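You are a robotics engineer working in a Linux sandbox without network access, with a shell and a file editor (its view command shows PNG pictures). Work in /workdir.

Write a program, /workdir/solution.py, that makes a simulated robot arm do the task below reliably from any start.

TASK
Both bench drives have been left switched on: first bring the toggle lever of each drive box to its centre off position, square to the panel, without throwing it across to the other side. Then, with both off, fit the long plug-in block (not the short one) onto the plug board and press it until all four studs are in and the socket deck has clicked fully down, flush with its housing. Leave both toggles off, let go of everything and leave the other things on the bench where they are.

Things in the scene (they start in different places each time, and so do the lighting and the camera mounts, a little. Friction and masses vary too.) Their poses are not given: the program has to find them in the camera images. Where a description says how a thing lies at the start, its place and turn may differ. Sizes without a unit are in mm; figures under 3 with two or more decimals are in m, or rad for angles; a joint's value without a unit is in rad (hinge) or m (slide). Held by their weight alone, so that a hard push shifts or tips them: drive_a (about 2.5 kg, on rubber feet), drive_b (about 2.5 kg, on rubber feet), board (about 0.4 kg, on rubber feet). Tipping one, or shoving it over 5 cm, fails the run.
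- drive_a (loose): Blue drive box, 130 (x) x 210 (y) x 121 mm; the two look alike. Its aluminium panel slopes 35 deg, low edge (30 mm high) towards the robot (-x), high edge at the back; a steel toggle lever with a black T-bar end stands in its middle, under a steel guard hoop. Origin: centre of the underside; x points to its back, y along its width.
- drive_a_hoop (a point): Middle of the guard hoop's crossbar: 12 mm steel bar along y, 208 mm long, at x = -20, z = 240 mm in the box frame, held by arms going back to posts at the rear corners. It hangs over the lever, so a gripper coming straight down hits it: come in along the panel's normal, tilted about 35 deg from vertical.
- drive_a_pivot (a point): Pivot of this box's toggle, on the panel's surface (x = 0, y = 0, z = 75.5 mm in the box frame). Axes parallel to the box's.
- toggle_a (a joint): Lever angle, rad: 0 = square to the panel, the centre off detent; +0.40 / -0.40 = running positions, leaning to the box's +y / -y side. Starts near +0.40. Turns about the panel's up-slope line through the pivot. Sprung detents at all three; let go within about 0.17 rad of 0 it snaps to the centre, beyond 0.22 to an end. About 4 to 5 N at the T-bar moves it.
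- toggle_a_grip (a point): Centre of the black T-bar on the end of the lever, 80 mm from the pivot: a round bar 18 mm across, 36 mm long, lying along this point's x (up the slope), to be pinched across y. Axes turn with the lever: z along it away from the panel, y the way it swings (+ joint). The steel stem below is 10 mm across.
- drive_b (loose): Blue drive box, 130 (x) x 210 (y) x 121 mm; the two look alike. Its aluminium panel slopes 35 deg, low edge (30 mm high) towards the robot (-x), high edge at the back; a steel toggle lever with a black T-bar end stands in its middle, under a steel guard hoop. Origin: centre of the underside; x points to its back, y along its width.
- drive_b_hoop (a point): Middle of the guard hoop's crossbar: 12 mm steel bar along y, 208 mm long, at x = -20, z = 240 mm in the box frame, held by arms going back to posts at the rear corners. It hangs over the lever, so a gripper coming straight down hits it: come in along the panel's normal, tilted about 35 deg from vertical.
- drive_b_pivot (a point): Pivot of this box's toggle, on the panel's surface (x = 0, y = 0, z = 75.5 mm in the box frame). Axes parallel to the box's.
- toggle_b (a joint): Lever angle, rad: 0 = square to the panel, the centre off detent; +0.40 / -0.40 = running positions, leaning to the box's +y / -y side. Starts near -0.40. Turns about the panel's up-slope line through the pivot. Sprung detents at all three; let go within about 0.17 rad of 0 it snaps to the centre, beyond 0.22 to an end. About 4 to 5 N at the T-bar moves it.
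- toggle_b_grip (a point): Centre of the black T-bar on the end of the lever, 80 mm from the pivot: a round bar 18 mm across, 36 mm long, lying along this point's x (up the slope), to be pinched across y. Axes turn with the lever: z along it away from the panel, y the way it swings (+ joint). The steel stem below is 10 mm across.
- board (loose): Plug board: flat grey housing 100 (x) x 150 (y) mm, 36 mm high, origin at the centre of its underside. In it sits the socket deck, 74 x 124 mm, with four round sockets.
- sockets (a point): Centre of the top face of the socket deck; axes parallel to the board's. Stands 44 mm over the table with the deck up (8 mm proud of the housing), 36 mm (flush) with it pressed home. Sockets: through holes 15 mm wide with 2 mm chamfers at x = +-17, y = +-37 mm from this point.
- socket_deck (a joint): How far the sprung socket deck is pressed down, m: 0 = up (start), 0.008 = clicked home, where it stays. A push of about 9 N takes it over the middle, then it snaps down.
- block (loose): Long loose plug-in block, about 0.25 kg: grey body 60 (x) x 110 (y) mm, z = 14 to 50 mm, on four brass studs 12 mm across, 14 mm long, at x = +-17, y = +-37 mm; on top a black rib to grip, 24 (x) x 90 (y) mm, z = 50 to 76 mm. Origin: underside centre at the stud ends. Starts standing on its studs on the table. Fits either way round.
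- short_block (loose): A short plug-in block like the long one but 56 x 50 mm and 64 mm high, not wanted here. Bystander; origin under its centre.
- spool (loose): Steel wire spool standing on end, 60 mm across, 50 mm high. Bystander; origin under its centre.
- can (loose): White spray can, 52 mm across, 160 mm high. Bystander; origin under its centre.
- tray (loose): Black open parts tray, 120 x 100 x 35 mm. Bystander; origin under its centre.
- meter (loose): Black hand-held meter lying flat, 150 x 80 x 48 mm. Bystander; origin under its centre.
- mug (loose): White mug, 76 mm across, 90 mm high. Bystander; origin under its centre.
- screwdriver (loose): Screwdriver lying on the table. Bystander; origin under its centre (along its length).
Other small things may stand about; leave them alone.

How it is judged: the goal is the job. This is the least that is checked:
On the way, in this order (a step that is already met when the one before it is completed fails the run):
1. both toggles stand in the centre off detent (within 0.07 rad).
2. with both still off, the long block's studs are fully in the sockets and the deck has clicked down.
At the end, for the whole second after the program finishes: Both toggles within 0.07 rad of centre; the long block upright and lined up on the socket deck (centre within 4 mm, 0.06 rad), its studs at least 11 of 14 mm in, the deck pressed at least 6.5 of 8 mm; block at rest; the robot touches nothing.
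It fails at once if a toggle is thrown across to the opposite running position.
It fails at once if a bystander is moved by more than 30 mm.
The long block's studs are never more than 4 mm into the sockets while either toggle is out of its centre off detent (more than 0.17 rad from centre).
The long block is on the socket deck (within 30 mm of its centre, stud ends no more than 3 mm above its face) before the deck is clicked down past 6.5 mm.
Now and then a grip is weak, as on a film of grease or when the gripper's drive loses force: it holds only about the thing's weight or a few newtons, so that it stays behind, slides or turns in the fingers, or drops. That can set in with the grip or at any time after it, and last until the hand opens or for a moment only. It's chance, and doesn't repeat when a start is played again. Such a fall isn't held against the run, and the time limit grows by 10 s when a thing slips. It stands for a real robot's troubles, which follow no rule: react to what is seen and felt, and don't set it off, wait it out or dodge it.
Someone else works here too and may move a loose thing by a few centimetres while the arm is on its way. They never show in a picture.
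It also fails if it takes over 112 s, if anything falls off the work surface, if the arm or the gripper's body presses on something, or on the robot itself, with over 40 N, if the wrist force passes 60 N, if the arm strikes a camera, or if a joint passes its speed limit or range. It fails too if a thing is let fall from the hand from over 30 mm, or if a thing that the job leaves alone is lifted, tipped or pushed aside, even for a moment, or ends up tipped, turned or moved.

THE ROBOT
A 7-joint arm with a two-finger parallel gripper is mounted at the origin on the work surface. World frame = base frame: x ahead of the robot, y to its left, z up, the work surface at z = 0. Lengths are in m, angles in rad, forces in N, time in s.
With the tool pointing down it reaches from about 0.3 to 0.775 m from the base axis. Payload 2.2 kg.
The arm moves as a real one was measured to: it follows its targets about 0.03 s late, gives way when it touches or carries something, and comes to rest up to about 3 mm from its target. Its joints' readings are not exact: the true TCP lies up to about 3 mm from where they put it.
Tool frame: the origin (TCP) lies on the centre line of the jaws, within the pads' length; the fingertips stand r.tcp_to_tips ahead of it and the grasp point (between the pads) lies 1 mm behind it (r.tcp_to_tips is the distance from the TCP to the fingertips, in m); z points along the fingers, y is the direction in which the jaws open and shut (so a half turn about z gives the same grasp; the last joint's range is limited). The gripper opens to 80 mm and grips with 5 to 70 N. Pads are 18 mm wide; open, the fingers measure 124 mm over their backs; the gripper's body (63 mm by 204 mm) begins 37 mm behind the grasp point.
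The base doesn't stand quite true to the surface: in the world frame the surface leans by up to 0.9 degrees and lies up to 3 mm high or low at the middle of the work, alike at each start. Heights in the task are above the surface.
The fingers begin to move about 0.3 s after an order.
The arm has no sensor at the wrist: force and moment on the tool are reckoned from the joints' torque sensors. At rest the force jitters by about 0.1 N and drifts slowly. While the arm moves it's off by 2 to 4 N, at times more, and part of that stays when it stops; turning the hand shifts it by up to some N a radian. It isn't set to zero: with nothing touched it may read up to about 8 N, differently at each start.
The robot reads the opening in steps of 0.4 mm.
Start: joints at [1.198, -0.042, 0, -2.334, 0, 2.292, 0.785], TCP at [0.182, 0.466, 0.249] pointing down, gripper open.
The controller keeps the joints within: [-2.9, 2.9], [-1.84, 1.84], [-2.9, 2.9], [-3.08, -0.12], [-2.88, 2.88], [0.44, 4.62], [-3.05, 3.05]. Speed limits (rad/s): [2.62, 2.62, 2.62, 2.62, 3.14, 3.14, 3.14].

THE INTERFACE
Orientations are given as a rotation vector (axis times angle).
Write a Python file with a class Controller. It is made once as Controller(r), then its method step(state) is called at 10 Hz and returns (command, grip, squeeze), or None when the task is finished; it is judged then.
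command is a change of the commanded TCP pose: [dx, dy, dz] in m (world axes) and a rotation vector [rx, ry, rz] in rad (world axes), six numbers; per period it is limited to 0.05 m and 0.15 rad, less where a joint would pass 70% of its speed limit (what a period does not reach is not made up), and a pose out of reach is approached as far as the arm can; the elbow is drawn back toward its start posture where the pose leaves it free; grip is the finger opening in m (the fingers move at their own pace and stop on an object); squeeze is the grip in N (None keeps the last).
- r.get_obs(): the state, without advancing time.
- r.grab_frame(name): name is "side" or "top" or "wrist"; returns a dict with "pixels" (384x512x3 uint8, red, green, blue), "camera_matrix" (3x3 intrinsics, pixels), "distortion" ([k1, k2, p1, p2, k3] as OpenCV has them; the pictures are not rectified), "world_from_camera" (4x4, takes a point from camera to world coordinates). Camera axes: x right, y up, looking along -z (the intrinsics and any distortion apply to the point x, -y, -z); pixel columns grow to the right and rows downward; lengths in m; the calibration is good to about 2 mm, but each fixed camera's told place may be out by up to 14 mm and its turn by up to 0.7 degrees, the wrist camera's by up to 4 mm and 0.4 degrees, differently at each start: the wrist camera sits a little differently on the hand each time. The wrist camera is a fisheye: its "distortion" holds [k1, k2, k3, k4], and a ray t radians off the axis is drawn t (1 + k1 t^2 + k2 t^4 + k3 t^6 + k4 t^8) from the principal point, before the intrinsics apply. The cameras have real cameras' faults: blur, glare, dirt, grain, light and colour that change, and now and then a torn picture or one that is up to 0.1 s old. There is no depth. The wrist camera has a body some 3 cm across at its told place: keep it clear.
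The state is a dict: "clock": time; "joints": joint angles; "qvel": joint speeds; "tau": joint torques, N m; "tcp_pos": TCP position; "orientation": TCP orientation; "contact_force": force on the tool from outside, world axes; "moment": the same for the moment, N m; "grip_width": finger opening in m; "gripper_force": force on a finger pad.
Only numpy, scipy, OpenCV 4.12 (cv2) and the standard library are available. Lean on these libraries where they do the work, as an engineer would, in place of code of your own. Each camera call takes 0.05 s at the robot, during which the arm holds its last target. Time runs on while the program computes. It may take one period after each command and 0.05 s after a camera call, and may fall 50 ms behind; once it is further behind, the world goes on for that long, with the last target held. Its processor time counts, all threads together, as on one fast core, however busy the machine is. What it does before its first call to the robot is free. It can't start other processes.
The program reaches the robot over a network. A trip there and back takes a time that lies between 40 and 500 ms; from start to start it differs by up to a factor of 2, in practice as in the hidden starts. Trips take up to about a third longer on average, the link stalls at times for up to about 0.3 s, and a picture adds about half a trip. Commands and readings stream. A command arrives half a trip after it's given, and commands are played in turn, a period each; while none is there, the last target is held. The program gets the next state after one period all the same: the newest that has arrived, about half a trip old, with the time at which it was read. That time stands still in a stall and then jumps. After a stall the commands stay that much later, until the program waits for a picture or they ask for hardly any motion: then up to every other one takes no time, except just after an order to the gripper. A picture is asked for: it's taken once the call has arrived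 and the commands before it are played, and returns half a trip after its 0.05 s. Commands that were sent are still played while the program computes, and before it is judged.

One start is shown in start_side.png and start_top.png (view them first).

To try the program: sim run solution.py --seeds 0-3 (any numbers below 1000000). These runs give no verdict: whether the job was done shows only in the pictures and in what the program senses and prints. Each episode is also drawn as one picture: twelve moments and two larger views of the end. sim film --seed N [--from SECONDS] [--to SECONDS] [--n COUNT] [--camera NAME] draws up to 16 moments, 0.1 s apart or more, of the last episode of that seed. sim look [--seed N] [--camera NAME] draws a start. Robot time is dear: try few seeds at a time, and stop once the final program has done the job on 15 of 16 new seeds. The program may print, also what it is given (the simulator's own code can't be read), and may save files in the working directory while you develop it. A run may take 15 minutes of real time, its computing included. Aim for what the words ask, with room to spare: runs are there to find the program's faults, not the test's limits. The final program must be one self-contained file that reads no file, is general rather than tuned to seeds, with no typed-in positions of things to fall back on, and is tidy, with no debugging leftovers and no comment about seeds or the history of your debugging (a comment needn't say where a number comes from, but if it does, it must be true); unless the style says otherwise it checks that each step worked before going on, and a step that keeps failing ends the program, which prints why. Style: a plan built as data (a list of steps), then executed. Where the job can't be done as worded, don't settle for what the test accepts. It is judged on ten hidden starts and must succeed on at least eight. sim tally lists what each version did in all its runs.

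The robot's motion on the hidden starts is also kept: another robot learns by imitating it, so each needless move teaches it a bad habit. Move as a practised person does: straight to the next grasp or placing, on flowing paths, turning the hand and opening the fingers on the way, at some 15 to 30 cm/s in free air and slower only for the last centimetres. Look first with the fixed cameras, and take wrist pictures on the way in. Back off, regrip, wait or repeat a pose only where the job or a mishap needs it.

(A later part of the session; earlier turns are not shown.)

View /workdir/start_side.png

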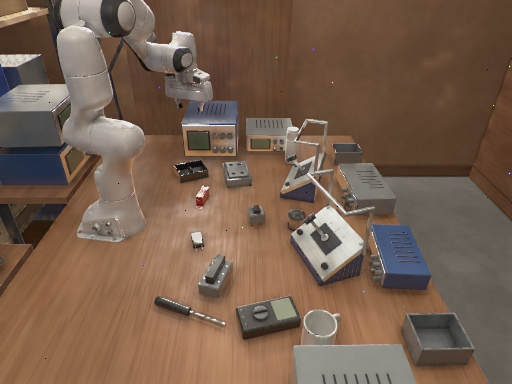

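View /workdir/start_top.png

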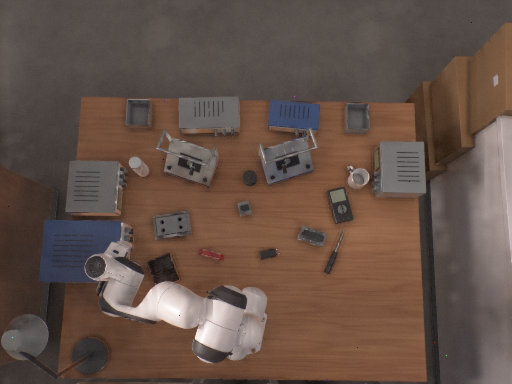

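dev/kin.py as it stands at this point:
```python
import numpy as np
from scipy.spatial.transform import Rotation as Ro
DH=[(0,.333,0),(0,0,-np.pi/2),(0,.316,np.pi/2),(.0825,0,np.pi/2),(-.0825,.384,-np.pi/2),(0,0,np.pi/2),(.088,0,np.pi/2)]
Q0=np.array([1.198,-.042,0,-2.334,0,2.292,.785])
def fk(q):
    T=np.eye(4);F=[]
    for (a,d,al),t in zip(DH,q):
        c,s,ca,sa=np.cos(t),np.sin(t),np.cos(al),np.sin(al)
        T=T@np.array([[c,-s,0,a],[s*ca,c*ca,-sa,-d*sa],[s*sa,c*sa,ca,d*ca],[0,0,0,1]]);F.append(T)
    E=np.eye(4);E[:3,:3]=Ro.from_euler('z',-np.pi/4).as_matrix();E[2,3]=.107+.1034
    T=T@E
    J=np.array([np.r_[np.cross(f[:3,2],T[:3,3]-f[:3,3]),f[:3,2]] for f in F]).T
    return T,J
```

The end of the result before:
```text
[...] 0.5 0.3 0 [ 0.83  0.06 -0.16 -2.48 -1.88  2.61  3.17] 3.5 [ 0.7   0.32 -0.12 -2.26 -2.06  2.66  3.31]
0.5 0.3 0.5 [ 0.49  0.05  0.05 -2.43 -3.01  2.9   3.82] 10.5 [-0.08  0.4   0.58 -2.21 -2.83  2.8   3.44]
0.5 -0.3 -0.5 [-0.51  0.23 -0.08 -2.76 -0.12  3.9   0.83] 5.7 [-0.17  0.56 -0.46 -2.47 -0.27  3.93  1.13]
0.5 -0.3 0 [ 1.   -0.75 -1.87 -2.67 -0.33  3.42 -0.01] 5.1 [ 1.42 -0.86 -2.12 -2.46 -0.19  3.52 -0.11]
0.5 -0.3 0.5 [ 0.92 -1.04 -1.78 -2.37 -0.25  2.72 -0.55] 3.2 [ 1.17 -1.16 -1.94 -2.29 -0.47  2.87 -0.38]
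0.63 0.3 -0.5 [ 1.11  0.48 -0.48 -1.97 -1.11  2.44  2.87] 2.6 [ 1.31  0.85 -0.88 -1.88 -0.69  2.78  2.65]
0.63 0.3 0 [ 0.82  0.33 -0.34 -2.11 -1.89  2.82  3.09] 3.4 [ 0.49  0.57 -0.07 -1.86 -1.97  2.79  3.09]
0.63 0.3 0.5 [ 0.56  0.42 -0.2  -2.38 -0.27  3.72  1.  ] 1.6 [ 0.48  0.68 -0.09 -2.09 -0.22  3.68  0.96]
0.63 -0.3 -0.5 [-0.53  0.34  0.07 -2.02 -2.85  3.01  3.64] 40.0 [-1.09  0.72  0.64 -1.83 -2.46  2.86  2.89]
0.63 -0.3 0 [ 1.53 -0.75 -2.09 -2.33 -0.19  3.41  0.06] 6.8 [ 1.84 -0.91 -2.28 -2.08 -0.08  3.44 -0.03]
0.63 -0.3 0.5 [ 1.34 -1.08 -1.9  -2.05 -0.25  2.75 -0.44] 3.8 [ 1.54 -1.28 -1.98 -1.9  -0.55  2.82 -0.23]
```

```bash
cd /workdir; sed -i 's/.107+.1034/.107+.1042/' dev/kin.py; cat dev/kin.py > dev/explore.py; cat >> dev/explore.py <<'E'
import pickle
def ik(p,R,q):
    q=q.copy()
    for i in range(60):
        T,J=fk(q);e=np.r_[p-T[:3,3],Ro.from_matrix(R@T[:3,:3].T).as_rotvec()]
        P=np.linalg.pinv(J);dq=P@e+(np.eye(7)-P@J)@(Q0-q)*(.2 if i<50 else 0);q+=dq*min(1,.3/abs(dq).max())
    return q
def ori(yaw,t): return Ro.from_euler('ZYX',[yaw,-np.radians(t),np.pi]).as_matrix()
def grip(x,y,yaw): return np.array([x,y,0])+Ro.from_euler('z',yaw).apply([-.051,0,.138])
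V=[]
for d in((.6135,.2612,.239),(.63,-.268,.213)):
    R=ori(d[2],50)
    for s in(.13,.06,.12): V.append((grip(*d)-s*R[:,2]+[0,0,.03*(s==.12)],R,3.7))
V+=[(np.array([.48,-.073,.22]),ori(.96-np.pi/2,0),2.3),(np.array([.528,-.073,.13]),ori(.96-np.pi/2,0),2.3),(np.array([.42,.15,.2]),ori(-np.pi/2,0),2.3),(np.array([.41,.275,.22]),ori(-np.pi/2+.06,0),2.3),(np.array([.41,.275,.135]),ori(-np.pi/2+.06,0),2.3),(np.array([.41,.33,.16]),ori(-np.pi/2+.2,0),2.3)]
QS=[ik(p,R,np.array([np.arctan2(p[1],p[0]),.2,0,-2.4,0,j6,.8])) for p,R,j6 in V]
class Controller:
    def __init__(s,r):
        s.r=r;s.log=[];s.fr=[];s.g=s.run()
    def run(s):
        q=Q0;T=fk(q)[0]
        for n in('top','side'): s.fr.append((n,s.r.grab_frame(n),s.r.get_obs()))
        for g in QS:
            n=int(max(10,abs(g-q).max()/.08,np.linalg.norm(fk(g)[0][:3,3]-T[:3,3])/.018))
            for t in np.arange(1,n+1)/n:
                N=fk(q+(g-q)*(3*t*t-2*t**3))[0]
                yield np.r_[N[:3,3]-T[:3,3],Ro.from_matrix(N[:3,:3]@T[:3,:3].T).as_rotvec()];T=N
            q=g
            s.fr.append(('wrist',s.r.grab_frame('wrist'),s.r.get_obs()))
            for i in range(8): yield np.zeros(6)
            s.fr.append(('wrist',s.r.grab_frame('wrist'),s.r.get_obs()))
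    def step(s,st):
        c=next(s.g,None);s.log.append((st,c))
        if c is None or len(s.log)%50==0: pickle.dump((s.log,s.fr),open('/workdir/data/explore.pkl','wb'))
        return None if c is None else (c,.08 if len(s.fr)<20 else .024,None)
if __name__=='__main__': print(np.round(QS,2))
E
python3 dev/explore.py
```

```text
[[ 1.01  0.15 -0.38 -2.72  0.49  3.73  0.67]
 [ 0.9   0.39 -0.37 -2.55  0.26  3.75  0.88]
 [ 1.01  0.08 -0.36 -2.68  0.61  3.67  0.53]
 [-0.34  0.57 -0.66 -2.06 -1.51  4.19  1.6 ]
 [-0.38  0.69 -0.53 -1.95 -1.41  4.12  1.59]
 [-0.3   0.54 -0.7  -2.03 -1.55  4.19  1.69]
 [ 0.51 -0.04 -0.66 -2.41 -0.04  2.38  1.27]
 [ 0.47  0.33 -0.59 -2.28  0.32  2.53  1.04]
 [ 0.64 -0.1  -0.3  -2.55 -0.05  2.45  2.73]
 [ 0.88 -0.01 -0.29 -2.38 -0.    2.37  2.89]
 [ 1.16  0.2  -0.55 -2.42  0.2   2.58  2.75]
 [ 1.17  0.22 -0.48 -2.3   0.16  2.49  2.72]]
```

```bash
cd /workdir; sed -i 's/ori(-np.pi\/2/ori(np.pi\/2/g; s/\[.41,.33,.16\]/[.41,.21,.16]/' dev/explore.py; python3 dev/explore.py; ls data; [ -f data/explore.pkl ] || time sim run dev/explore.py --seeds 0
```

```text
[[ 1.01  0.15 -0.38 -2.72  0.49  3.73  0.67]
 [ 0.9   0.39 -0.37 -2.55  0.26  3.75  0.88]
 [ 1.01  0.08 -0.36 -2.68  0.61  3.67  0.53]
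 [-0.34  0.57 -0.66 -2.06 -1.51  4.19  1.6 ]
 [-0.38  0.69 -0.53 -1.95 -1.41  4.12  1.59]
 [-0.3   0.54 -0.7  -2.03 -1.55  4.19  1.69]
 [ 0.51 -0.04 -0.66 -2.41 -0.04  2.38  1.27]
 [ 0.47  0.33 -0.59 -2.28  0.32  2.53  1.04]
 [ 0.84 -0.11 -0.5  -2.55 -0.09  2.45 -0.38]
 [ 0.9  -0.01 -0.31 -2.38 -0.    2.37 -0.25]
 [ 0.76  0.17 -0.17 -2.42  0.06  2.59 -0.29]
 [ 0.81  0.03 -0.33 -2.53  0.02  2.56 -0.53]]
s_1799216160391.pkl
s_1799216161286.pkl
seed 0: ran (40.01 s)
  peaks (forces smoothed over 0.04 s; joint_speed as a share of its limit): {'wrist_N': 14.56, 'joint_speed': 0.72}
seed 0 drawn, picture: /workdir/pics/film_3_0.png
1 run

real	0m58.606s
user	0m0.028s
sys	0m0.008s
```

View /workdir/pics/film_3_0.png

```bash
cd /workdir; cat > dev/b.py <<'E'
import sys;sys.path.insert(0,'dev')
from kin import *
import pickle,cv2
np.set_printoptions(precision=2,suppress=True,linewidth=200)
log,fr=pickle.load(open('data/explore.pkl','rb'))
T=fk(Q0)[0];p=T[:3,3].copy();R=Ro.from_matrix(T[:3,:3])
for i,(s,c) in enumerate(log):
    if i%3==0 or i<35:print(i,'%.2f'%s['clock'],s['joints'],s['tcp_pos'],((s['tcp_pos']-p)*1000).round(1),np.degrees((Ro.from_rotvec(s['orientation'])*R.inv()).as_rotvec()).round(1),s['contact_force'].round(1),s['grip_width'])
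    if c is not None:p+=c[:3];R=Ro.from_rotvec(c[3:])*R
I=[f['pixels'][...,::-1] for n,f,o in fr[3::2]]
cv2.imwrite('pics/w.png',np.vstack([np.hstack(I[i:i+3]) for i in range(0,12,3)]))
for a,b in zip(fr[2::2],fr[3::2]):print((a[1]['world_from_camera']-b[1]['world_from_camera'])[:3,3]*1000,a[2]['clock'],b[2]['clock'],cv2.phaseCorrelate(*[np.float32(x[1]['pixels'][:270,:,1]) for x in(a,b)]))
E
python3 dev/b.py
```

View /workdir/pics/w.png

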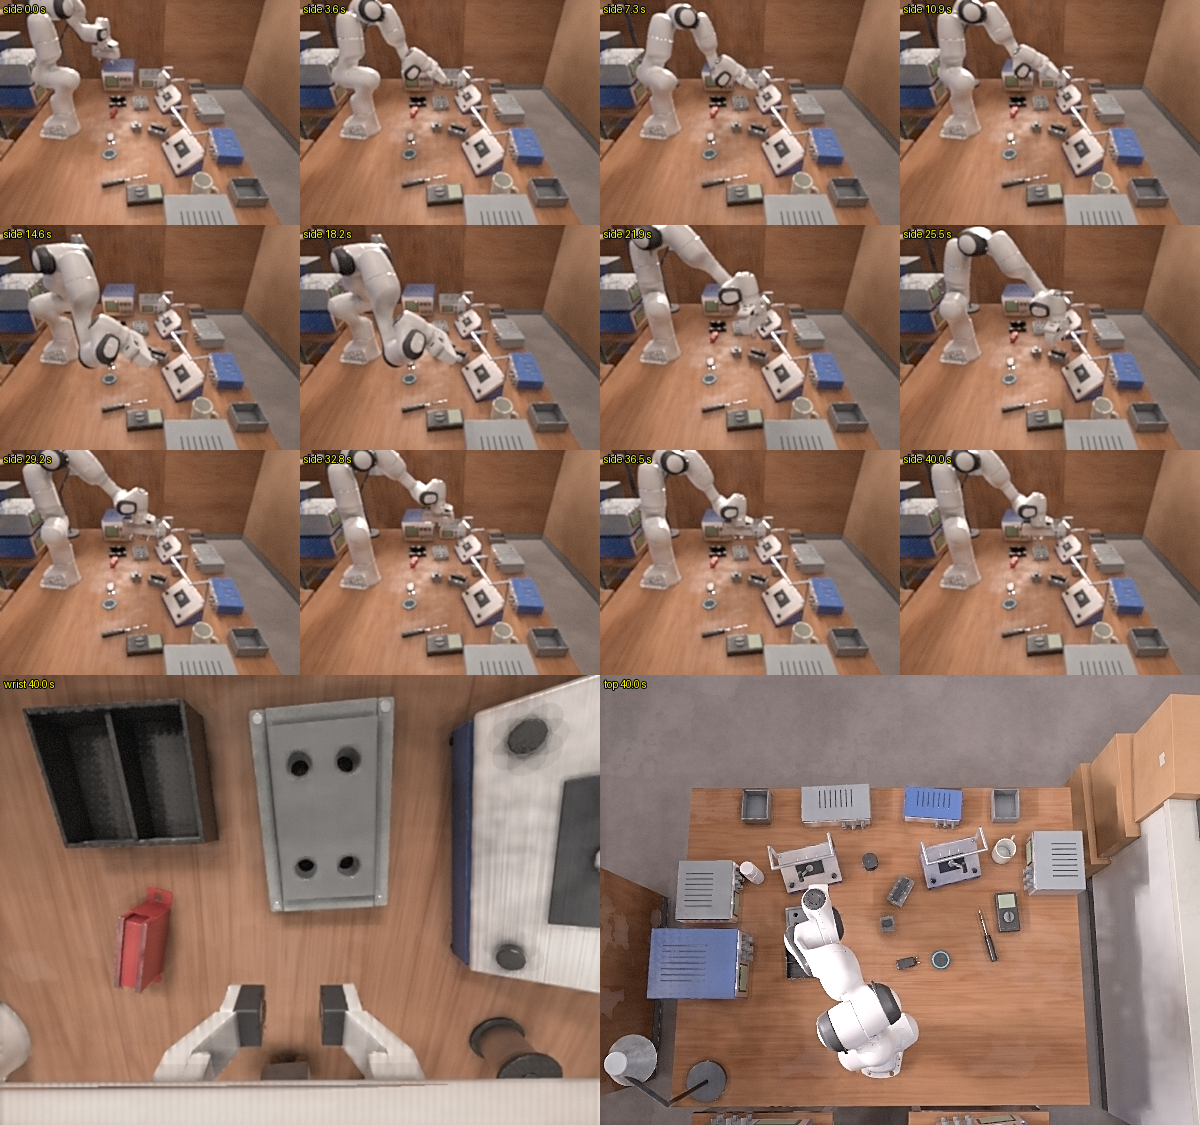

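```text
0 0.00 [ 1.2  -0.04  0.   -2.34  0.    2.29  0.79] [0.18 0.46 0.25] [-0.3 -0.9 -0.8] [-0.1  0.  -0. ] [ 1.3  1.2 -1.9] 0.08058
1 0.81 [ 1.2  -0.04  0.   -2.34  0.    2.29  0.79] [0.18 0.46 0.25] [-2.2 -1.2  0.1] [-0.5  0.   0.3] [ 1.4  1.  -1.9] 0.08058
2 0.88 [ 1.2  -0.04  0.   -2.34  0.    2.29  0.79] [0.18 0.46 0.25] [-7.8 -1.8  2.8] [-1.6  0.   1.2] [ 1.3  1.2 -1.9] 0.08058
3 1.02 [ 1.2  -0.04 -0.   -2.34  0.    2.29  0.79] [0.18 0.46 0.25] [-16.7  -2.3   6.9] [-3.3  0.   2.7] [ 0.8  1.  -2.2] 0.08058
4 1.12 [ 1.19 -0.04 -0.   -2.34  0.    2.31  0.79] [0.18 0.47 0.25] [-26.5  -1.7  11.9] [-5.   0.1  4.2] [-0.1  1.5 -2. ] 0.08058
5 1.19 [ 1.19 -0.04 -0.01 -2.34  0.01  2.33  0.79] [0.19 0.47 0.25] [-37.7   0.   15.7] [-6.8  0.6  5.9] [ 0.   1.9 -1.3] 0.08058
6 1.28 [ 1.18 -0.03 -0.02 -2.36  0.03  2.37  0.79] [0.2  0.47 0.24] [-47.5   3.5  17. ] [-8.2  1.3  7.4] [ 0.1  1.2 -0.5] 0.080185
7 1.40 [ 1.17 -0.02 -0.03 -2.37  0.05  2.45  0.78] [0.21 0.47 0.24] [-53.8   9.4  16.1] [-8.6  2.3  8.4] [ 0.5  3.  -2.4] 0.080185
8 1.52 [ 1.15 -0.01 -0.05 -2.4   0.08  2.54  0.78] [0.23 0.47 0.23] [-57.9  16.8  14.7] [-8.4  3.4  9.1] [ 0.6  2.  -0.6] 0.080185
9 1.58 [ 1.13 -0.   -0.06 -2.41  0.1   2.6   0.77] [0.25 0.46 0.23] [-69.9  27.2  15.1] [-9.4  4.9 11.1] [ 1.5  2.2 -0.8] 0.080185
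10 1.68 [ 1.11  0.01 -0.08 -2.44  0.13  2.69  0.77] [0.27 0.46 0.22] [-73.3  38.   12.6] [-8.9  6.3 12. ] [ 1.   2.2 -0.7] 0.080185
11 1.82 [ 1.08  0.03 -0.1  -2.47  0.17  2.83  0.76] [0.3  0.44 0.22] [-65.6  45.4   8. ] [-7.1  7.  11.2] [ 2.9  1.1 -0.5] 0.080185
12 1.92 [ 1.05  0.04 -0.11 -2.5   0.2   2.93  0.75] [0.33 0.43 0.21] [-64.3  55.    4.8] [-6.2  8.1 11.8] [ 3.3  1.1 -0.5] 0.080185
13 1.98 [ 1.04  0.05 -0.12 -2.52  0.22  2.99  0.75] [0.34 0.42 0.21] [-69.1  70.    2.7] [-5.9  9.8 13.4] [ 3.3  1.7 -0.3] 0.080185
14 2.11 [ 1.    0.07 -0.15 -2.56  0.24  3.13  0.76] [0.37 0.39 0.21] [-54.5  70.4  -0.8] [-3.8  9.4 11.9] [ 3.2  1.2 -0.1] 0.080185
15 2.20 [ 1.    0.08 -0.2  -2.59  0.21  3.23  0.8 ] [0.39 0.37 0.21] [-46.6  73.1  -4.3] [-2.8  9.7 11.6] [3.2 0.6 1.2] 0.080185
16 2.29 [ 1.09  0.09 -0.34 -2.61  0.17  3.3   0.85] [0.41 0.35 0.21] [-40.5  74.8  -7.9] [-2.  10.1 11.5] [ 3.4 -0.1  0.8] 0.080185
17 2.41 [ 1.24  0.11 -0.52 -2.64  0.21  3.4   0.85] [0.43 0.33 0.21] [-32.8  71.   -8.3] [-0.8  9.1 10.2] [ 4.1 -2.3  1.2] 0.080185
18 2.48 [ 1.27  0.11 -0.56 -2.66  0.26  3.45  0.83] [0.43 0.31 0.21] [-31.4  74.1  -9.9] [-0.1  9.3 10. ] [2.5 0.6 0.3] 0.080185
19 2.60 [ 1.28  0.13 -0.6  -2.68  0.33  3.54  0.78] [0.45 0.28 0.21] [-18.   53.6  -7.8] [0.2 6.8 7.1] [ 4.8 -2.   1.6] 0.080185
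20 2.70 [ 1.27  0.14 -0.61 -2.7   0.37  3.6   0.76] [0.46 0.26 0.22] [-11.1  34.5  -6. ] [0.2 4.7 4.7] [ 3.7 -2.7  1.2] 0.080185
21 3.27 [ 1.23  0.15 -0.6  -2.73  0.44  3.7   0.73] [0.46 0.23 0.22] [-3.6  3.9 -0.9] [-0.2  0.8  0.7] [ 5.  -2.1  2.3] 0.080185
22 3.40 [ 1.23  0.15 -0.6  -2.73  0.44  3.7   0.73] [0.46 0.23 0.22] [-3.6  3.9 -0.9] [-0.2  0.8  0.7] [ 4.8 -2.2  2.2] 0.080185
23 3.48 [ 1.22  0.15 -0.6  -2.73  0.44  3.7   0.73] [0.46 0.23 0.22] [-3.6  3.9 -1. ] [-0.1  0.8  0.7] [ 4.7 -2.2  2.5] 0.080185
24 3.59 [ 1.22  0.15 -0.59 -2.73  0.44  3.7   0.72] [0.46 0.23 0.22] [-3.9  4.  -1.3] [-0.2  0.8  0.7] [ 4.4 -1.7  2.1] 0.080185
25 3.71 [ 1.21  0.15 -0.58 -2.73  0.45  3.7   0.72] [0.46 0.23 0.22] [-3.8  3.8 -1.5] [-0.2  0.8  0.6] [ 4.4 -2.2  1.9] 0.080185
26 3.78 [ 1.2   0.15 -0.57 -2.73  0.45  3.7   0.72] [0.46 0.23 0.22] [-3.7  3.8 -1.6] [-0.2  0.8  0.6] [ 4.3 -2.4  2. ] 0.080185
27 3.90 [ 1.18  0.15 -0.55 -2.73  0.45  3.7   0.71] [0.46 0.23 0.22] [-3.5  3.8 -1.7] [-0.2  0.8  0.6] [ 4.4 -2.5  2.1] 0.080185
28 3.99 [ 1.17  0.15 -0.54 -2.72  0.46  3.71  0.71] [0.46 0.23 0.22] [-3.5  3.9 -1.9] [-0.2  0.8  0.6] [ 4.3 -2.   2.3] 0.080185
29 4.57 [ 1.13  0.15 -0.5  -2.72  0.47  3.71  0.7 ] [0.46 0.23 0.22] [-5.   3.3 -0.9] [-0.2  0.8  0.6] [ 4.2 -2.2  2.2] 0.080185
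30 4.67 [ 1.13  0.15 -0.5  -2.72  0.47  3.71  0.7 ] [0.46 0.23 0.22] [-9.3  2.   1.7] [-0.2  0.9  0.7] [ 4.1 -2.3  2. ] 0.080185
31 4.74 [ 1.13  0.15 -0.5  -2.72  0.47  3.71  0.7 ] [0.46 0.23 0.22] [-15.6   0.2   5.7] [-0.2  1.   0.7] [ 4.  -2.1  2.1] 0.080185
32 4.87 [ 1.13  0.15 -0.49 -2.72  0.47  3.71  0.7 ] [0.46 0.23 0.22] [-22.7  -1.4  11.3] [-0.1  1.1  0.7] [ 3.4 -2.5  2.3] 0.080185
33 4.97 [ 1.11  0.16 -0.48 -2.71  0.46  3.71  0.7 ] [0.47 0.23 0.22] [-27.5  -3.   16.8] [-0.2  1.   0.8] [ 2.4 -2.5  2.6] 0.080185
34 5.07 [ 1.08  0.18 -0.46 -2.69  0.44  3.71  0.72] [0.47 0.23 0.21] [-28.7  -3.2  19.5] [-0.3  1.   0.7] [ 3.2 -3.   3.1] 0.080185
36 5.25 [ 1.03  0.25 -0.44 -2.65  0.38  3.72  0.78] [0.49 0.24 0.2 ] [-26.6  -1.7  21. ] [-0.4  0.7  0.5] [ 2.6 -3.6  3.2] 0.080185
39 6.05 [ 0.91  0.38 -0.36 -2.55  0.27  3.74  0.87] [0.52 0.24 0.18] [-3.4  3.5 -1.3] [-0.3  0.8  0.6] [ 3.6 -3.   2.8] 0.080185
42 6.35 [ 0.9   0.38 -0.36 -2.55  0.27  3.74  0.87] [0.52 0.24 0.18] [-3.6  3.9 -1.4] [-0.3  0.8  0.6] [ 4.  -2.5  2.8] 0.080185
45 6.64 [ 0.89  0.38 -0.35 -2.55  0.27  3.74  0.87] [0.52 0.24 0.17] [-3.5  3.9 -1.8] [-0.2  0.8  0.6] [ 3.9 -2.7  3.1] 0.080185
48 7.42 [ 0.88  0.38 -0.33 -2.55  0.28  3.74  0.85] [0.52 0.24 0.17] [ -0.1   4.5 -10.8] [-0.1  1.   0.7] [ 3.6 -2.2  2.6] 0.080185
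51 7.72 [ 0.89  0.34 -0.33 -2.56  0.32  3.74  0.82] [0.51 0.24 0.19] [ 13.4   7.5 -29.2] [0.1 0.7 0.8] [ 5.4 -1.7  0.8] 0.080185
54 8.00 [ 0.96  0.23 -0.36 -2.62  0.44  3.7   0.71] [0.5  0.24 0.21] [ 17.8   9.8 -24.9] [-0.2  0.1  0.4] [ 4.3 -2.3  2.3] 0.080185
57 8.75 [ 1.03  0.08 -0.37 -2.68  0.63  3.65  0.52] [0.47 0.23 0.24] [-3.4  3.9 -0.5] [-0.2  0.7  0.6] [ 4.1 -2.4  2.5] 0.080185
60 9.04 [ 1.03  0.08 -0.36 -2.68  0.63  3.65  0.52] [0.47 0.23 0.24] [-3.5  4.1 -0.7] [-0.1  0.7  0.6] [ 3.9 -2.6  2.8] 0.080185
63 9.33 [ 1.    0.08 -0.34 -2.68  0.63  3.65  0.52] [0.47 0.23 0.24] [-3.7  3.9 -1.3] [-0.2  0.8  0.6] [ 3.9 -2.5  3.2] 0.080185
66 10.12 [ 0.98  0.08 -0.31 -2.68  0.64  3.65  0.51] [0.47 0.23 0.24] [-11.2   8.   -4.6] [-0.3  1.6  1. ] [ 3.9 -2.8  3.1] 0.080185
69 10.43 [ 0.95  0.08 -0.31 -2.67  0.62  3.66  0.52] [0.48 0.23 0.25] [-36.6  24.6 -13.4] [-0.6  4.1  1.9] [ 2.8 -2.   2. ] 0.080185
72 10.72 [ 0.86  0.11 -0.32 -2.64  0.49  3.69  0.58] [0.51 0.2  0.26] [-52.   47.  -20.4] [-0.5  6.   2.1] [ 2.  -1.5  3.4] 0.080185
75 11.03 [ 0.7   0.16 -0.34 -2.57  0.26  3.75  0.69] [0.56 0.16 0.28] [-47.3  67.3 -17.5] [0.1 5.9 1.2] [ 2.6 -2.1  2.9] 0.080185
78 11.33 [ 0.49  0.22 -0.36 -2.49 -0.04  3.82  0.82] [0.61 0.09 0.3 ] [-27.1  81.8  -6.1] [ 0.6  3.6 -0.2] [ 1.9 -1.9  3. ] 0.080185
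81 11.62 [ 0.25  0.28 -0.35 -2.41 -0.34  3.88  0.95] [0.63 0.01 0.31] [-0.4 93.3  9.1] [ 0.5  0.2 -1.1] [ 2.2 -1.5  4.3] 0.080185
84 11.93 [-0.03  0.34 -0.33 -2.33 -0.69  3.94  1.1 ] [ 0.63 -0.08  0.3 ] [27.5 86.6 21. ] [-0.3 -3.3 -1.1] [ 3.5 -1.3  4.2] 0.080185
87 12.20 [-0.28  0.38 -0.3  -2.25 -1.01  3.97  1.24] [ 0.6  -0.16  0.27] [47.4 77.2 25.9] [-1.3 -5.7 -0.4] [ 3.2 -1.3  3.9] 0.080185
90 12.50 [-0.48  0.42 -0.28 -2.18 -1.31  3.98  1.39] [ 0.55 -0.23  0.25] [48.2 56.7 20.7] [-1.8 -5.4  0.4] [ 5.7 -1.1  3.6] 0.080185
93 12.80 [-0.62  0.46 -0.28 -2.11 -1.55  4.01  1.54] [ 0.5  -0.28  0.23] [18.8 22.7  7.5] [-1.1 -2.1  0.6] [ 5.1 -1.5  2.6] 0.080185
96 13.58 [-0.69  0.47 -0.27 -2.07 -1.66  4.02  1.61] [ 0.48 -0.3   0.22] [-3.8  4.7 -0.7] [-0.2  0.6  0.7] [ 3.6 -3.1  3. ] 0.080185
99 13.86 [-0.71  0.47 -0.24 -2.07 -1.67  4.01  1.61] [ 0.48 -0.3   0.22] [-3.6  4.4 -1.5] [-0.2  0.6  0.7] [ 3.7 -3.2  2.9] 0.080185
102 14.62 [-0.76  0.47 -0.19 -2.07 -1.69  3.99  1.61] [ 0.48 -0.3   0.22] [-5.   4.1 -0.5] [-0.1  0.6  0.7] [ 3.4 -2.8  3.2] 0.080185
105 14.93 [-0.76  0.47 -0.18 -2.07 -1.69  3.98  1.61] [ 0.48 -0.29  0.22] [-20.8   1.9  13.2] [-0.1  0.6  0.6] [ 3.1 -3.1  3.1] 0.080185
108 15.19 [-0.77  0.51 -0.14 -2.04 -1.67  3.95  1.61] [ 0.5  -0.29  0.21] [-28.    0.   19.4] [-0.2  1.   0.7] [ 3.2 -2.7  4. ] 0.080185
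111 15.50 [-0.77  0.57 -0.1  -1.99 -1.63  3.92  1.58] [ 0.52 -0.29  0.19] [-15.7   2.1   9.1] [-0.2  1.   0.8] [ 2.8 -3.2  2.9] 0.080185
114 16.24 [-0.78  0.61 -0.07 -1.97 -1.61  3.9   1.57] [ 0.53 -0.28  0.18] [-3.9  4.6 -1.1] [-0.1  0.8  0.7] [ 3.9 -1.4  2.6] 0.080185
117 16.53 [-0.79  0.61 -0.06 -1.97 -1.61  3.89  1.57] [ 0.53 -0.28  0.18] [-3.4  4.3 -0.7] [-0.1  0.7  0.6] [ 3.9 -1.5  2.4] 0.080185
120 17.29 [-0.8   0.61 -0.04 -1.97 -1.61  3.89  1.57] [ 0.53 -0.28  0.18] [-2.3  4.8 -2.9] [-0.1  0.7  0.6] [ 4.  -1.8  2.3] 0.080185
123 17.59 [-0.8   0.6  -0.04 -1.97 -1.62  3.89  1.57] [ 0.53 -0.28  0.18] [ 10.3   7.9 -24. ] [-0.   0.6  0.6] [ 4.  -1.4 -0.1] 0.080185
126 17.89 [-0.82  0.54 -0.05 -1.99 -1.68  3.91  1.63] [ 0.52 -0.29  0.2 ] [ 16.1   7.  -28.1] [-0.4  0.5  0.7] [ 4.7 -1.8  1.3] 0.080185
129 18.20 [-0.83  0.46 -0.08 -2.01 -1.75  3.94  1.69] [ 0.5  -0.29  0.23] [  7.4   4.7 -13.9] [-0.5  0.6  0.7] [ 3.6 -2.9  1.5] 0.080185
132 18.94 [-0.83  0.43 -0.09 -2.03 -1.78  3.96  1.73] [ 0.49 -0.29  0.24] [-3.2  4.1 -1. ] [-0.2  0.7  0.6] [ 4.6 -3.7  2.8] 0.080185
135 19.24 [-0.83  0.43 -0.09 -2.03 -1.78  3.96  1.73] [ 0.49 -0.29  0.24] [-3.2  4.1 -1. ] [-0.2  0.7  0.6] [ 4.4 -3.4  2.7] 0.080185
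138 19.97 [-0.83  0.43 -0.09 -2.03 -1.78  3.96  1.73] [ 0.49 -0.29  0.24] [-5.9  4.2 -1.8] [0.1 0.8 1. ] [ 4.8 -3.6  2.9] 0.080185
141 20.27 [-0.83  0.43 -0.09 -2.03 -1.77  3.95  1.72] [ 0.49 -0.3   0.24] [-37.1   4.5 -12.6] [4.1 2.6 6.5] [ 2.8 -3.2  1.6] 0.080185
144 20.56 [-0.81  0.38 -0.05 -2.06 -1.61  3.8   1.65] [ 0.53 -0.3   0.26] [-46.5   3.  -20.9] [ 4.6  1.9 12.1] [ 3.8 -2.7  2. ] 0.080185
147 20.88 [-0.71  0.3  -0.   -2.18 -1.12  3.56  1.35] [ 0.57 -0.3   0.28] [-21.7  -9.  -10.8] [-0.1 -2.6 14. ] [ 3.6 -3.7  2.4] 0.080185
150 21.14 [-0.31  0.24 -0.25 -2.27 -0.55  3.41  1.06] [ 0.59 -0.29  0.29] [  9.4 -38.6  10. ] [-6.8 -9.4 15.4] [ 4.7 -4.7  2.9] 0.080185
153 21.46 [ 0.26  0.2  -0.72 -2.32 -0.28  3.17  1.07] [ 0.58 -0.25  0.27] [ 36.7 -76.1  24.8] [-11.9 -14.4  11.3] [ 4.7 -6.6  0.8] 0.080185
156 21.77 [ 0.43  0.05 -0.75 -2.39 -0.26  2.78  1.21] [ 0.53 -0.18  0.24] [ 35.2 -75.7  18.5] [ -9.8 -12.5   5.6] [ 5.3 -7.7 -0.9] 0.080185
159 22.07 [ 0.41 -0.04 -0.62 -2.45 -0.09  2.56  1.19] [ 0.49 -0.11  0.22] [ 14.7 -34.7   2.8] [-3.6 -7.6  3.8] [ 6.5 -7.7 -0.6] 0.080185
162 22.96 [ 0.37 -0.07 -0.54 -2.47 -0.01  2.47  1.16] [ 0.48 -0.08  0.22] [-3.2 -6.4 -2.1] [ 0.8 -3.9  4. ] [ 5.9 -6.6 -1.9] 0.080185
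165 23.22 [ 0.32 -0.07 -0.49 -2.47 -0.01  2.47  1.16] [ 0.48 -0.08  0.22] [-3.2 -6.3 -1.5] [ 0.8 -4.   3.9] [ 5.8 -6.8 -2. ] 0.080185
168 23.98 [ 0.23 -0.07 -0.4  -2.47  0.    2.47  1.15] [ 0.48 -0.08  0.22] [-5.3 -6.4  0.9] [ 0.8 -4.   3.9] [ 5.7 -7.3 -2.2] 0.080185
171 24.30 [ 0.22 -0.06 -0.39 -2.47  0.01  2.47  1.15] [ 0.48 -0.08  0.22] [-22.7  -7.3  24.1] [ 0.7 -3.9  3.9] [ 6.  -7.7 -2. ] 0.080185
174 24.60 [ 0.21 -0.03 -0.37 -2.45  0.04  2.49  1.13] [ 0.48 -0.08  0.21] [-37.1  -6.2  56.6] [ 0.9 -3.9  3.9] [ 4.8 -6.2  0.1] 0.080185
177 24.89 [ 0.17  0.12 -0.32 -2.4   0.12  2.56  1.08] [ 0.51 -0.08  0.17] [-22.8  -3.4  41.4] [ 1.1 -3.7  4. ] [ 4.5 -6.6 -1.7] 0.080185
180 25.75 [ 0.1   0.26 -0.24 -2.34  0.19  2.65  1.03] [ 0.52 -0.08  0.13] [-3.5 -6.2 -2.1] [ 0.9 -3.9  4. ] [ 5.2 -7.  -1.3] 0.080185
183 26.07 [ 0.08  0.26 -0.22 -2.34  0.18  2.65  1.03] [ 0.52 -0.08  0.13] [-3.6 -6.4 -2.3] [ 1.  -3.9  4. ] [ 5.7 -7.  -0.9] 0.080185
186 26.92 [ 0.03  0.26 -0.17 -2.34  0.16  2.65  1.05] [ 0.52 -0.08  0.13] [-3.  -8.7 -3. ] [ 1.1 -3.9  2.8] [ 5.1 -7.9 -1.7] 0.080185
189 27.23 [ 0.03  0.26 -0.17 -2.34  0.16  2.65  1.05] [ 0.52 -0.08  0.13] [  4.5 -42.8 -13.1] [  1.2  -3.9 -13.3] [ 4.9 -7.6 -1.7] 0.080185
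192 27.52 [ 0.01  0.24 -0.13 -2.35  0.14  2.64  0.96] [ 0.52 -0.06  0.13] [ 21.8 -84.  -26.6] [  1.8  -3.5 -34. ] [ 5.9 -7.1 -2. ] 0.080185
195 27.85 [-0.    0.17 -0.02 -2.39  0.13  2.59  0.62] [ 0.51 -0.01  0.15] [ 36.7 -89.  -28.7] [  3.2  -1.3 -41.7] [ 5.2 -4.  -1.4] 0.080185
198 28.09 [ 0.01  0.09  0.06 -2.44  0.13  2.54  0.35] [0.49 0.04 0.16] [ 48.  -85.9 -28.4] [  3.9   0.9 -49.6] [ 6.3 -1.8 -2.1] 0.080185
201 28.42 [ 0.07 -0.01  0.13 -2.5   0.13  2.48 -0.  ] [0.45 0.1  0.18] [ 33.1 -49.8 -17.3] [  3.7   2.5 -38. ] [ 2.7  0.7 -2. ] 0.080185
204 29.32 [ 0.17 -0.1   0.15 -2.55  0.13  2.43 -0.41] [0.42 0.14 0.2 ] [-2.7 -6.  -1.9] [ 3.1  2.7 -8.9] [-0.4  1.1 -2. ] 0.080185
207 29.62 [ 0.18 -0.1   0.14 -2.55  0.13  2.43 -0.41] [0.42 0.14 0.2 ] [-2.7 -5.8 -1.8] [ 3.2  2.7 -8.9] [-0.8  1.1 -2.2] 0.080185
210 29.95 [ 0.19 -0.1   0.12 -2.55  0.12  2.43 -0.41] [0.42 0.14 0.2 ] [-2.7 -5.9 -1.8] [ 3.2  2.7 -8.8] [-0.7  1.3 -2.3] 0.080185
213 30.74 [ 0.21 -0.1   0.11 -2.55  0.12  2.43 -0.41] [0.42 0.14 0.2 ] [ -4.5 -30.9  -6.8] [ 3.4  2.9 -9.4] [-0.8  1.1 -2. ] 0.080185
216 30.99 [ 0.24 -0.09  0.12 -2.53  0.12  2.42 -0.37] [0.42 0.17 0.2 ] [ -1.3 -63.8 -10.5] [  3.3   2.7 -10.2] [-0.4 -0.3 -1.8] 0.07979
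219 31.32 [ 0.31 -0.06  0.16 -2.46  0.11  2.39 -0.29] [0.42 0.22 0.21] [  4.5 -52.9  -7.6] [ 3.   2.5 -9.9] [-0.1  0.5 -2.5] 0.050165
222 32.11 [ 0.38 -0.02  0.18 -2.4   0.11  2.37 -0.2 ] [0.41 0.27 0.22] [-3.5 -6.3 -1.4] [ 3.   2.9 -8.8] [-0.4  1.3 -1.7] 0.024095000000000002
225 32.41 [ 0.39 -0.02  0.17 -2.4   0.11  2.37 -0.2 ] [0.41 0.27 0.22] [-3.5 -6.2 -1.4] [ 3.   2.9 -8.8] [-0.5  1.7 -1.5] 0.024095000000000002
228 32.70 [ 0.41 -0.02  0.15 -2.4   0.11  2.37 -0.2 ] [0.41 0.27 0.22] [-3.5 -6.3 -1.4] [ 3.   2.9 -8.8] [-0.4  1.2 -1.6] 0.024095000000000002
231 33.40 [ 0.43 -0.02  0.14 -2.4   0.11  2.37 -0.2 ] [0.41 0.27 0.22] [-4.8 -7.3 16.6] [ 3.1  3.  -8.8] [-0.5  1.4 -1.1] 0.024095000000000002
234 33.72 [ 0.44  0.02  0.13 -2.41  0.1   2.41 -0.2 ] [0.41 0.27 0.2 ] [-4.3 -6.7 32.6] [ 3.   3.2 -8.7] [-0.6  2.  -1.4] 0.024095000000000002
237 34.02 [ 0.46  0.1   0.11 -2.42  0.1   2.5  -0.2 ] [0.41 0.27 0.16] [-2.6 -5.3 26.9] [ 2.8  3.  -8.8] [-1.4  1.7 -0.6] 0.024095000000000002
240 34.88 [ 0.47  0.16  0.1  -2.43  0.1   2.58 -0.21] [0.41 0.27 0.13] [-3.3 -6.5 -1.8] [ 2.8  2.9 -8.8] [ 0.   1.3 -0.8] 0.024095000000000002
243 35.16 [ 0.47  0.16  0.1  -2.43  0.1   2.58 -0.21] [0.41 0.27 0.13] [-3.3 -6.5 -1.8] [ 2.8  2.9 -8.8] [ 0.1  1.1 -1.3] 0.024095000000000002
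246 35.43 [ 0.48  0.16  0.09 -2.43  0.1   2.58 -0.21] [0.41 0.27 0.13] [-3.3 -6.6 -1.9] [ 2.8  2.9 -8.8] [ 0.2  1.1 -1.2] 0.024095000000000002
249 36.19 [ 0.49  0.16  0.08 -2.43  0.1   2.58 -0.21] [0.41 0.27 0.13] [-4.6  7.9 -8.1] [  2.9   3.1 -10.5] [-0.3  1.4 -1.1] 0.024095000000000002
252 36.48 [ 0.48  0.14  0.07 -2.45  0.1   2.57 -0.26] [0.41 0.26 0.14] [ -2.9  23.8 -14. ] [  2.8   3.  -12.2] [-0.8  3.3 -2.6] 0.024095000000000002
255 36.77 [ 0.45  0.09  0.05 -2.49  0.1   2.55 -0.37] [0.41 0.23 0.15] [ -0.5  18.  -10.6] [  2.4   3.  -11.7] [-1.8  2.  -2.4] 0.024095000000000002
258 37.52 [ 0.43  0.03  0.02 -2.52  0.11  2.53 -0.47] [0.41 0.2  0.16] [-2.6 -6.2 -1.9] [ 2.4  3.2 -8.8] [-1.3  1.2 -1.5] 0.024095000000000002
261 37.83 [ 0.43  0.03  0.02 -2.52  0.11  2.53 -0.47] [0.41 0.2  0.16] [-2.6 -6.2 -1.9] [ 2.4  3.2 -8.8] [-1.3  1.2 -1.5] 0.024095000000000002
264 38.11 [ 0.43  0.03  0.02 -2.52  0.11  2.53 -0.47] [0.41 0.2  0.16] [-2.6 -6.2 -1.9] [ 2.4  3.2 -8.8] [-1.5  1.2 -1.4] 0.024095000000000002
[0.48 2.63 0.56] 3.2083 4.4667 ((-5.000116247051608, 1.2084901606331755), 0.7974567864780073)
[-0.19 -0.46  0.79] 5.9583 7.2083 ((1.3747668975218232, 0.1829517375788896), 0.8761024658326749)
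[ 0.48 -0.02  0.98] 8.65 9.9167 ((0.19759329229933087, -1.7485093906173859), 0.9013235297467973)
[-1.28 -0.63  0.9 ] 13.2833 14.5167 ((1.5696997745553745, 0.7189042945131519), 0.8513956961808381)
[-0.    1.07 -0.22] 15.9417 17.175 ((-1.6308883517081085, 0.9299848330192901), 0.920012483994166)
[ 0.4  -0.25  0.2 ] 18.625 19.8667 ((0.6631928769965612, -0.5613672970804657), 0.9456609316446163)
[ 0.56 -0.01 -1.2 ] 22.625 23.8917 ((0.3705269171275347, -0.33126110320037583), 0.9740948031346003)
[-1.81  0.48  2.41] 25.4833 26.85 ((0.6863471038744251, 0.9658843912444866), 0.3081362044369733)
[ 1.    0.04 -0.84] 29.15 30.4417 ((0.5109875176220271, 0.35513340840532237), 0.7949616619834193)
[ 0.25 -3.28 -0.55] 31.8167 33.1167 ((0.6508438567664427, 3.662601028939946), 0.7071047898795869)
[ 0.06 -0.06  0.46] 34.6167 35.875 ((-0.0492831487703711, 0.2515540759976034), 0.8803480253175453)
[ 0.11  0.4  -0.07] 37.2917 38.5917 ((0.10407664053045096, -0.5193726278634188), 0.834832739830017)
```

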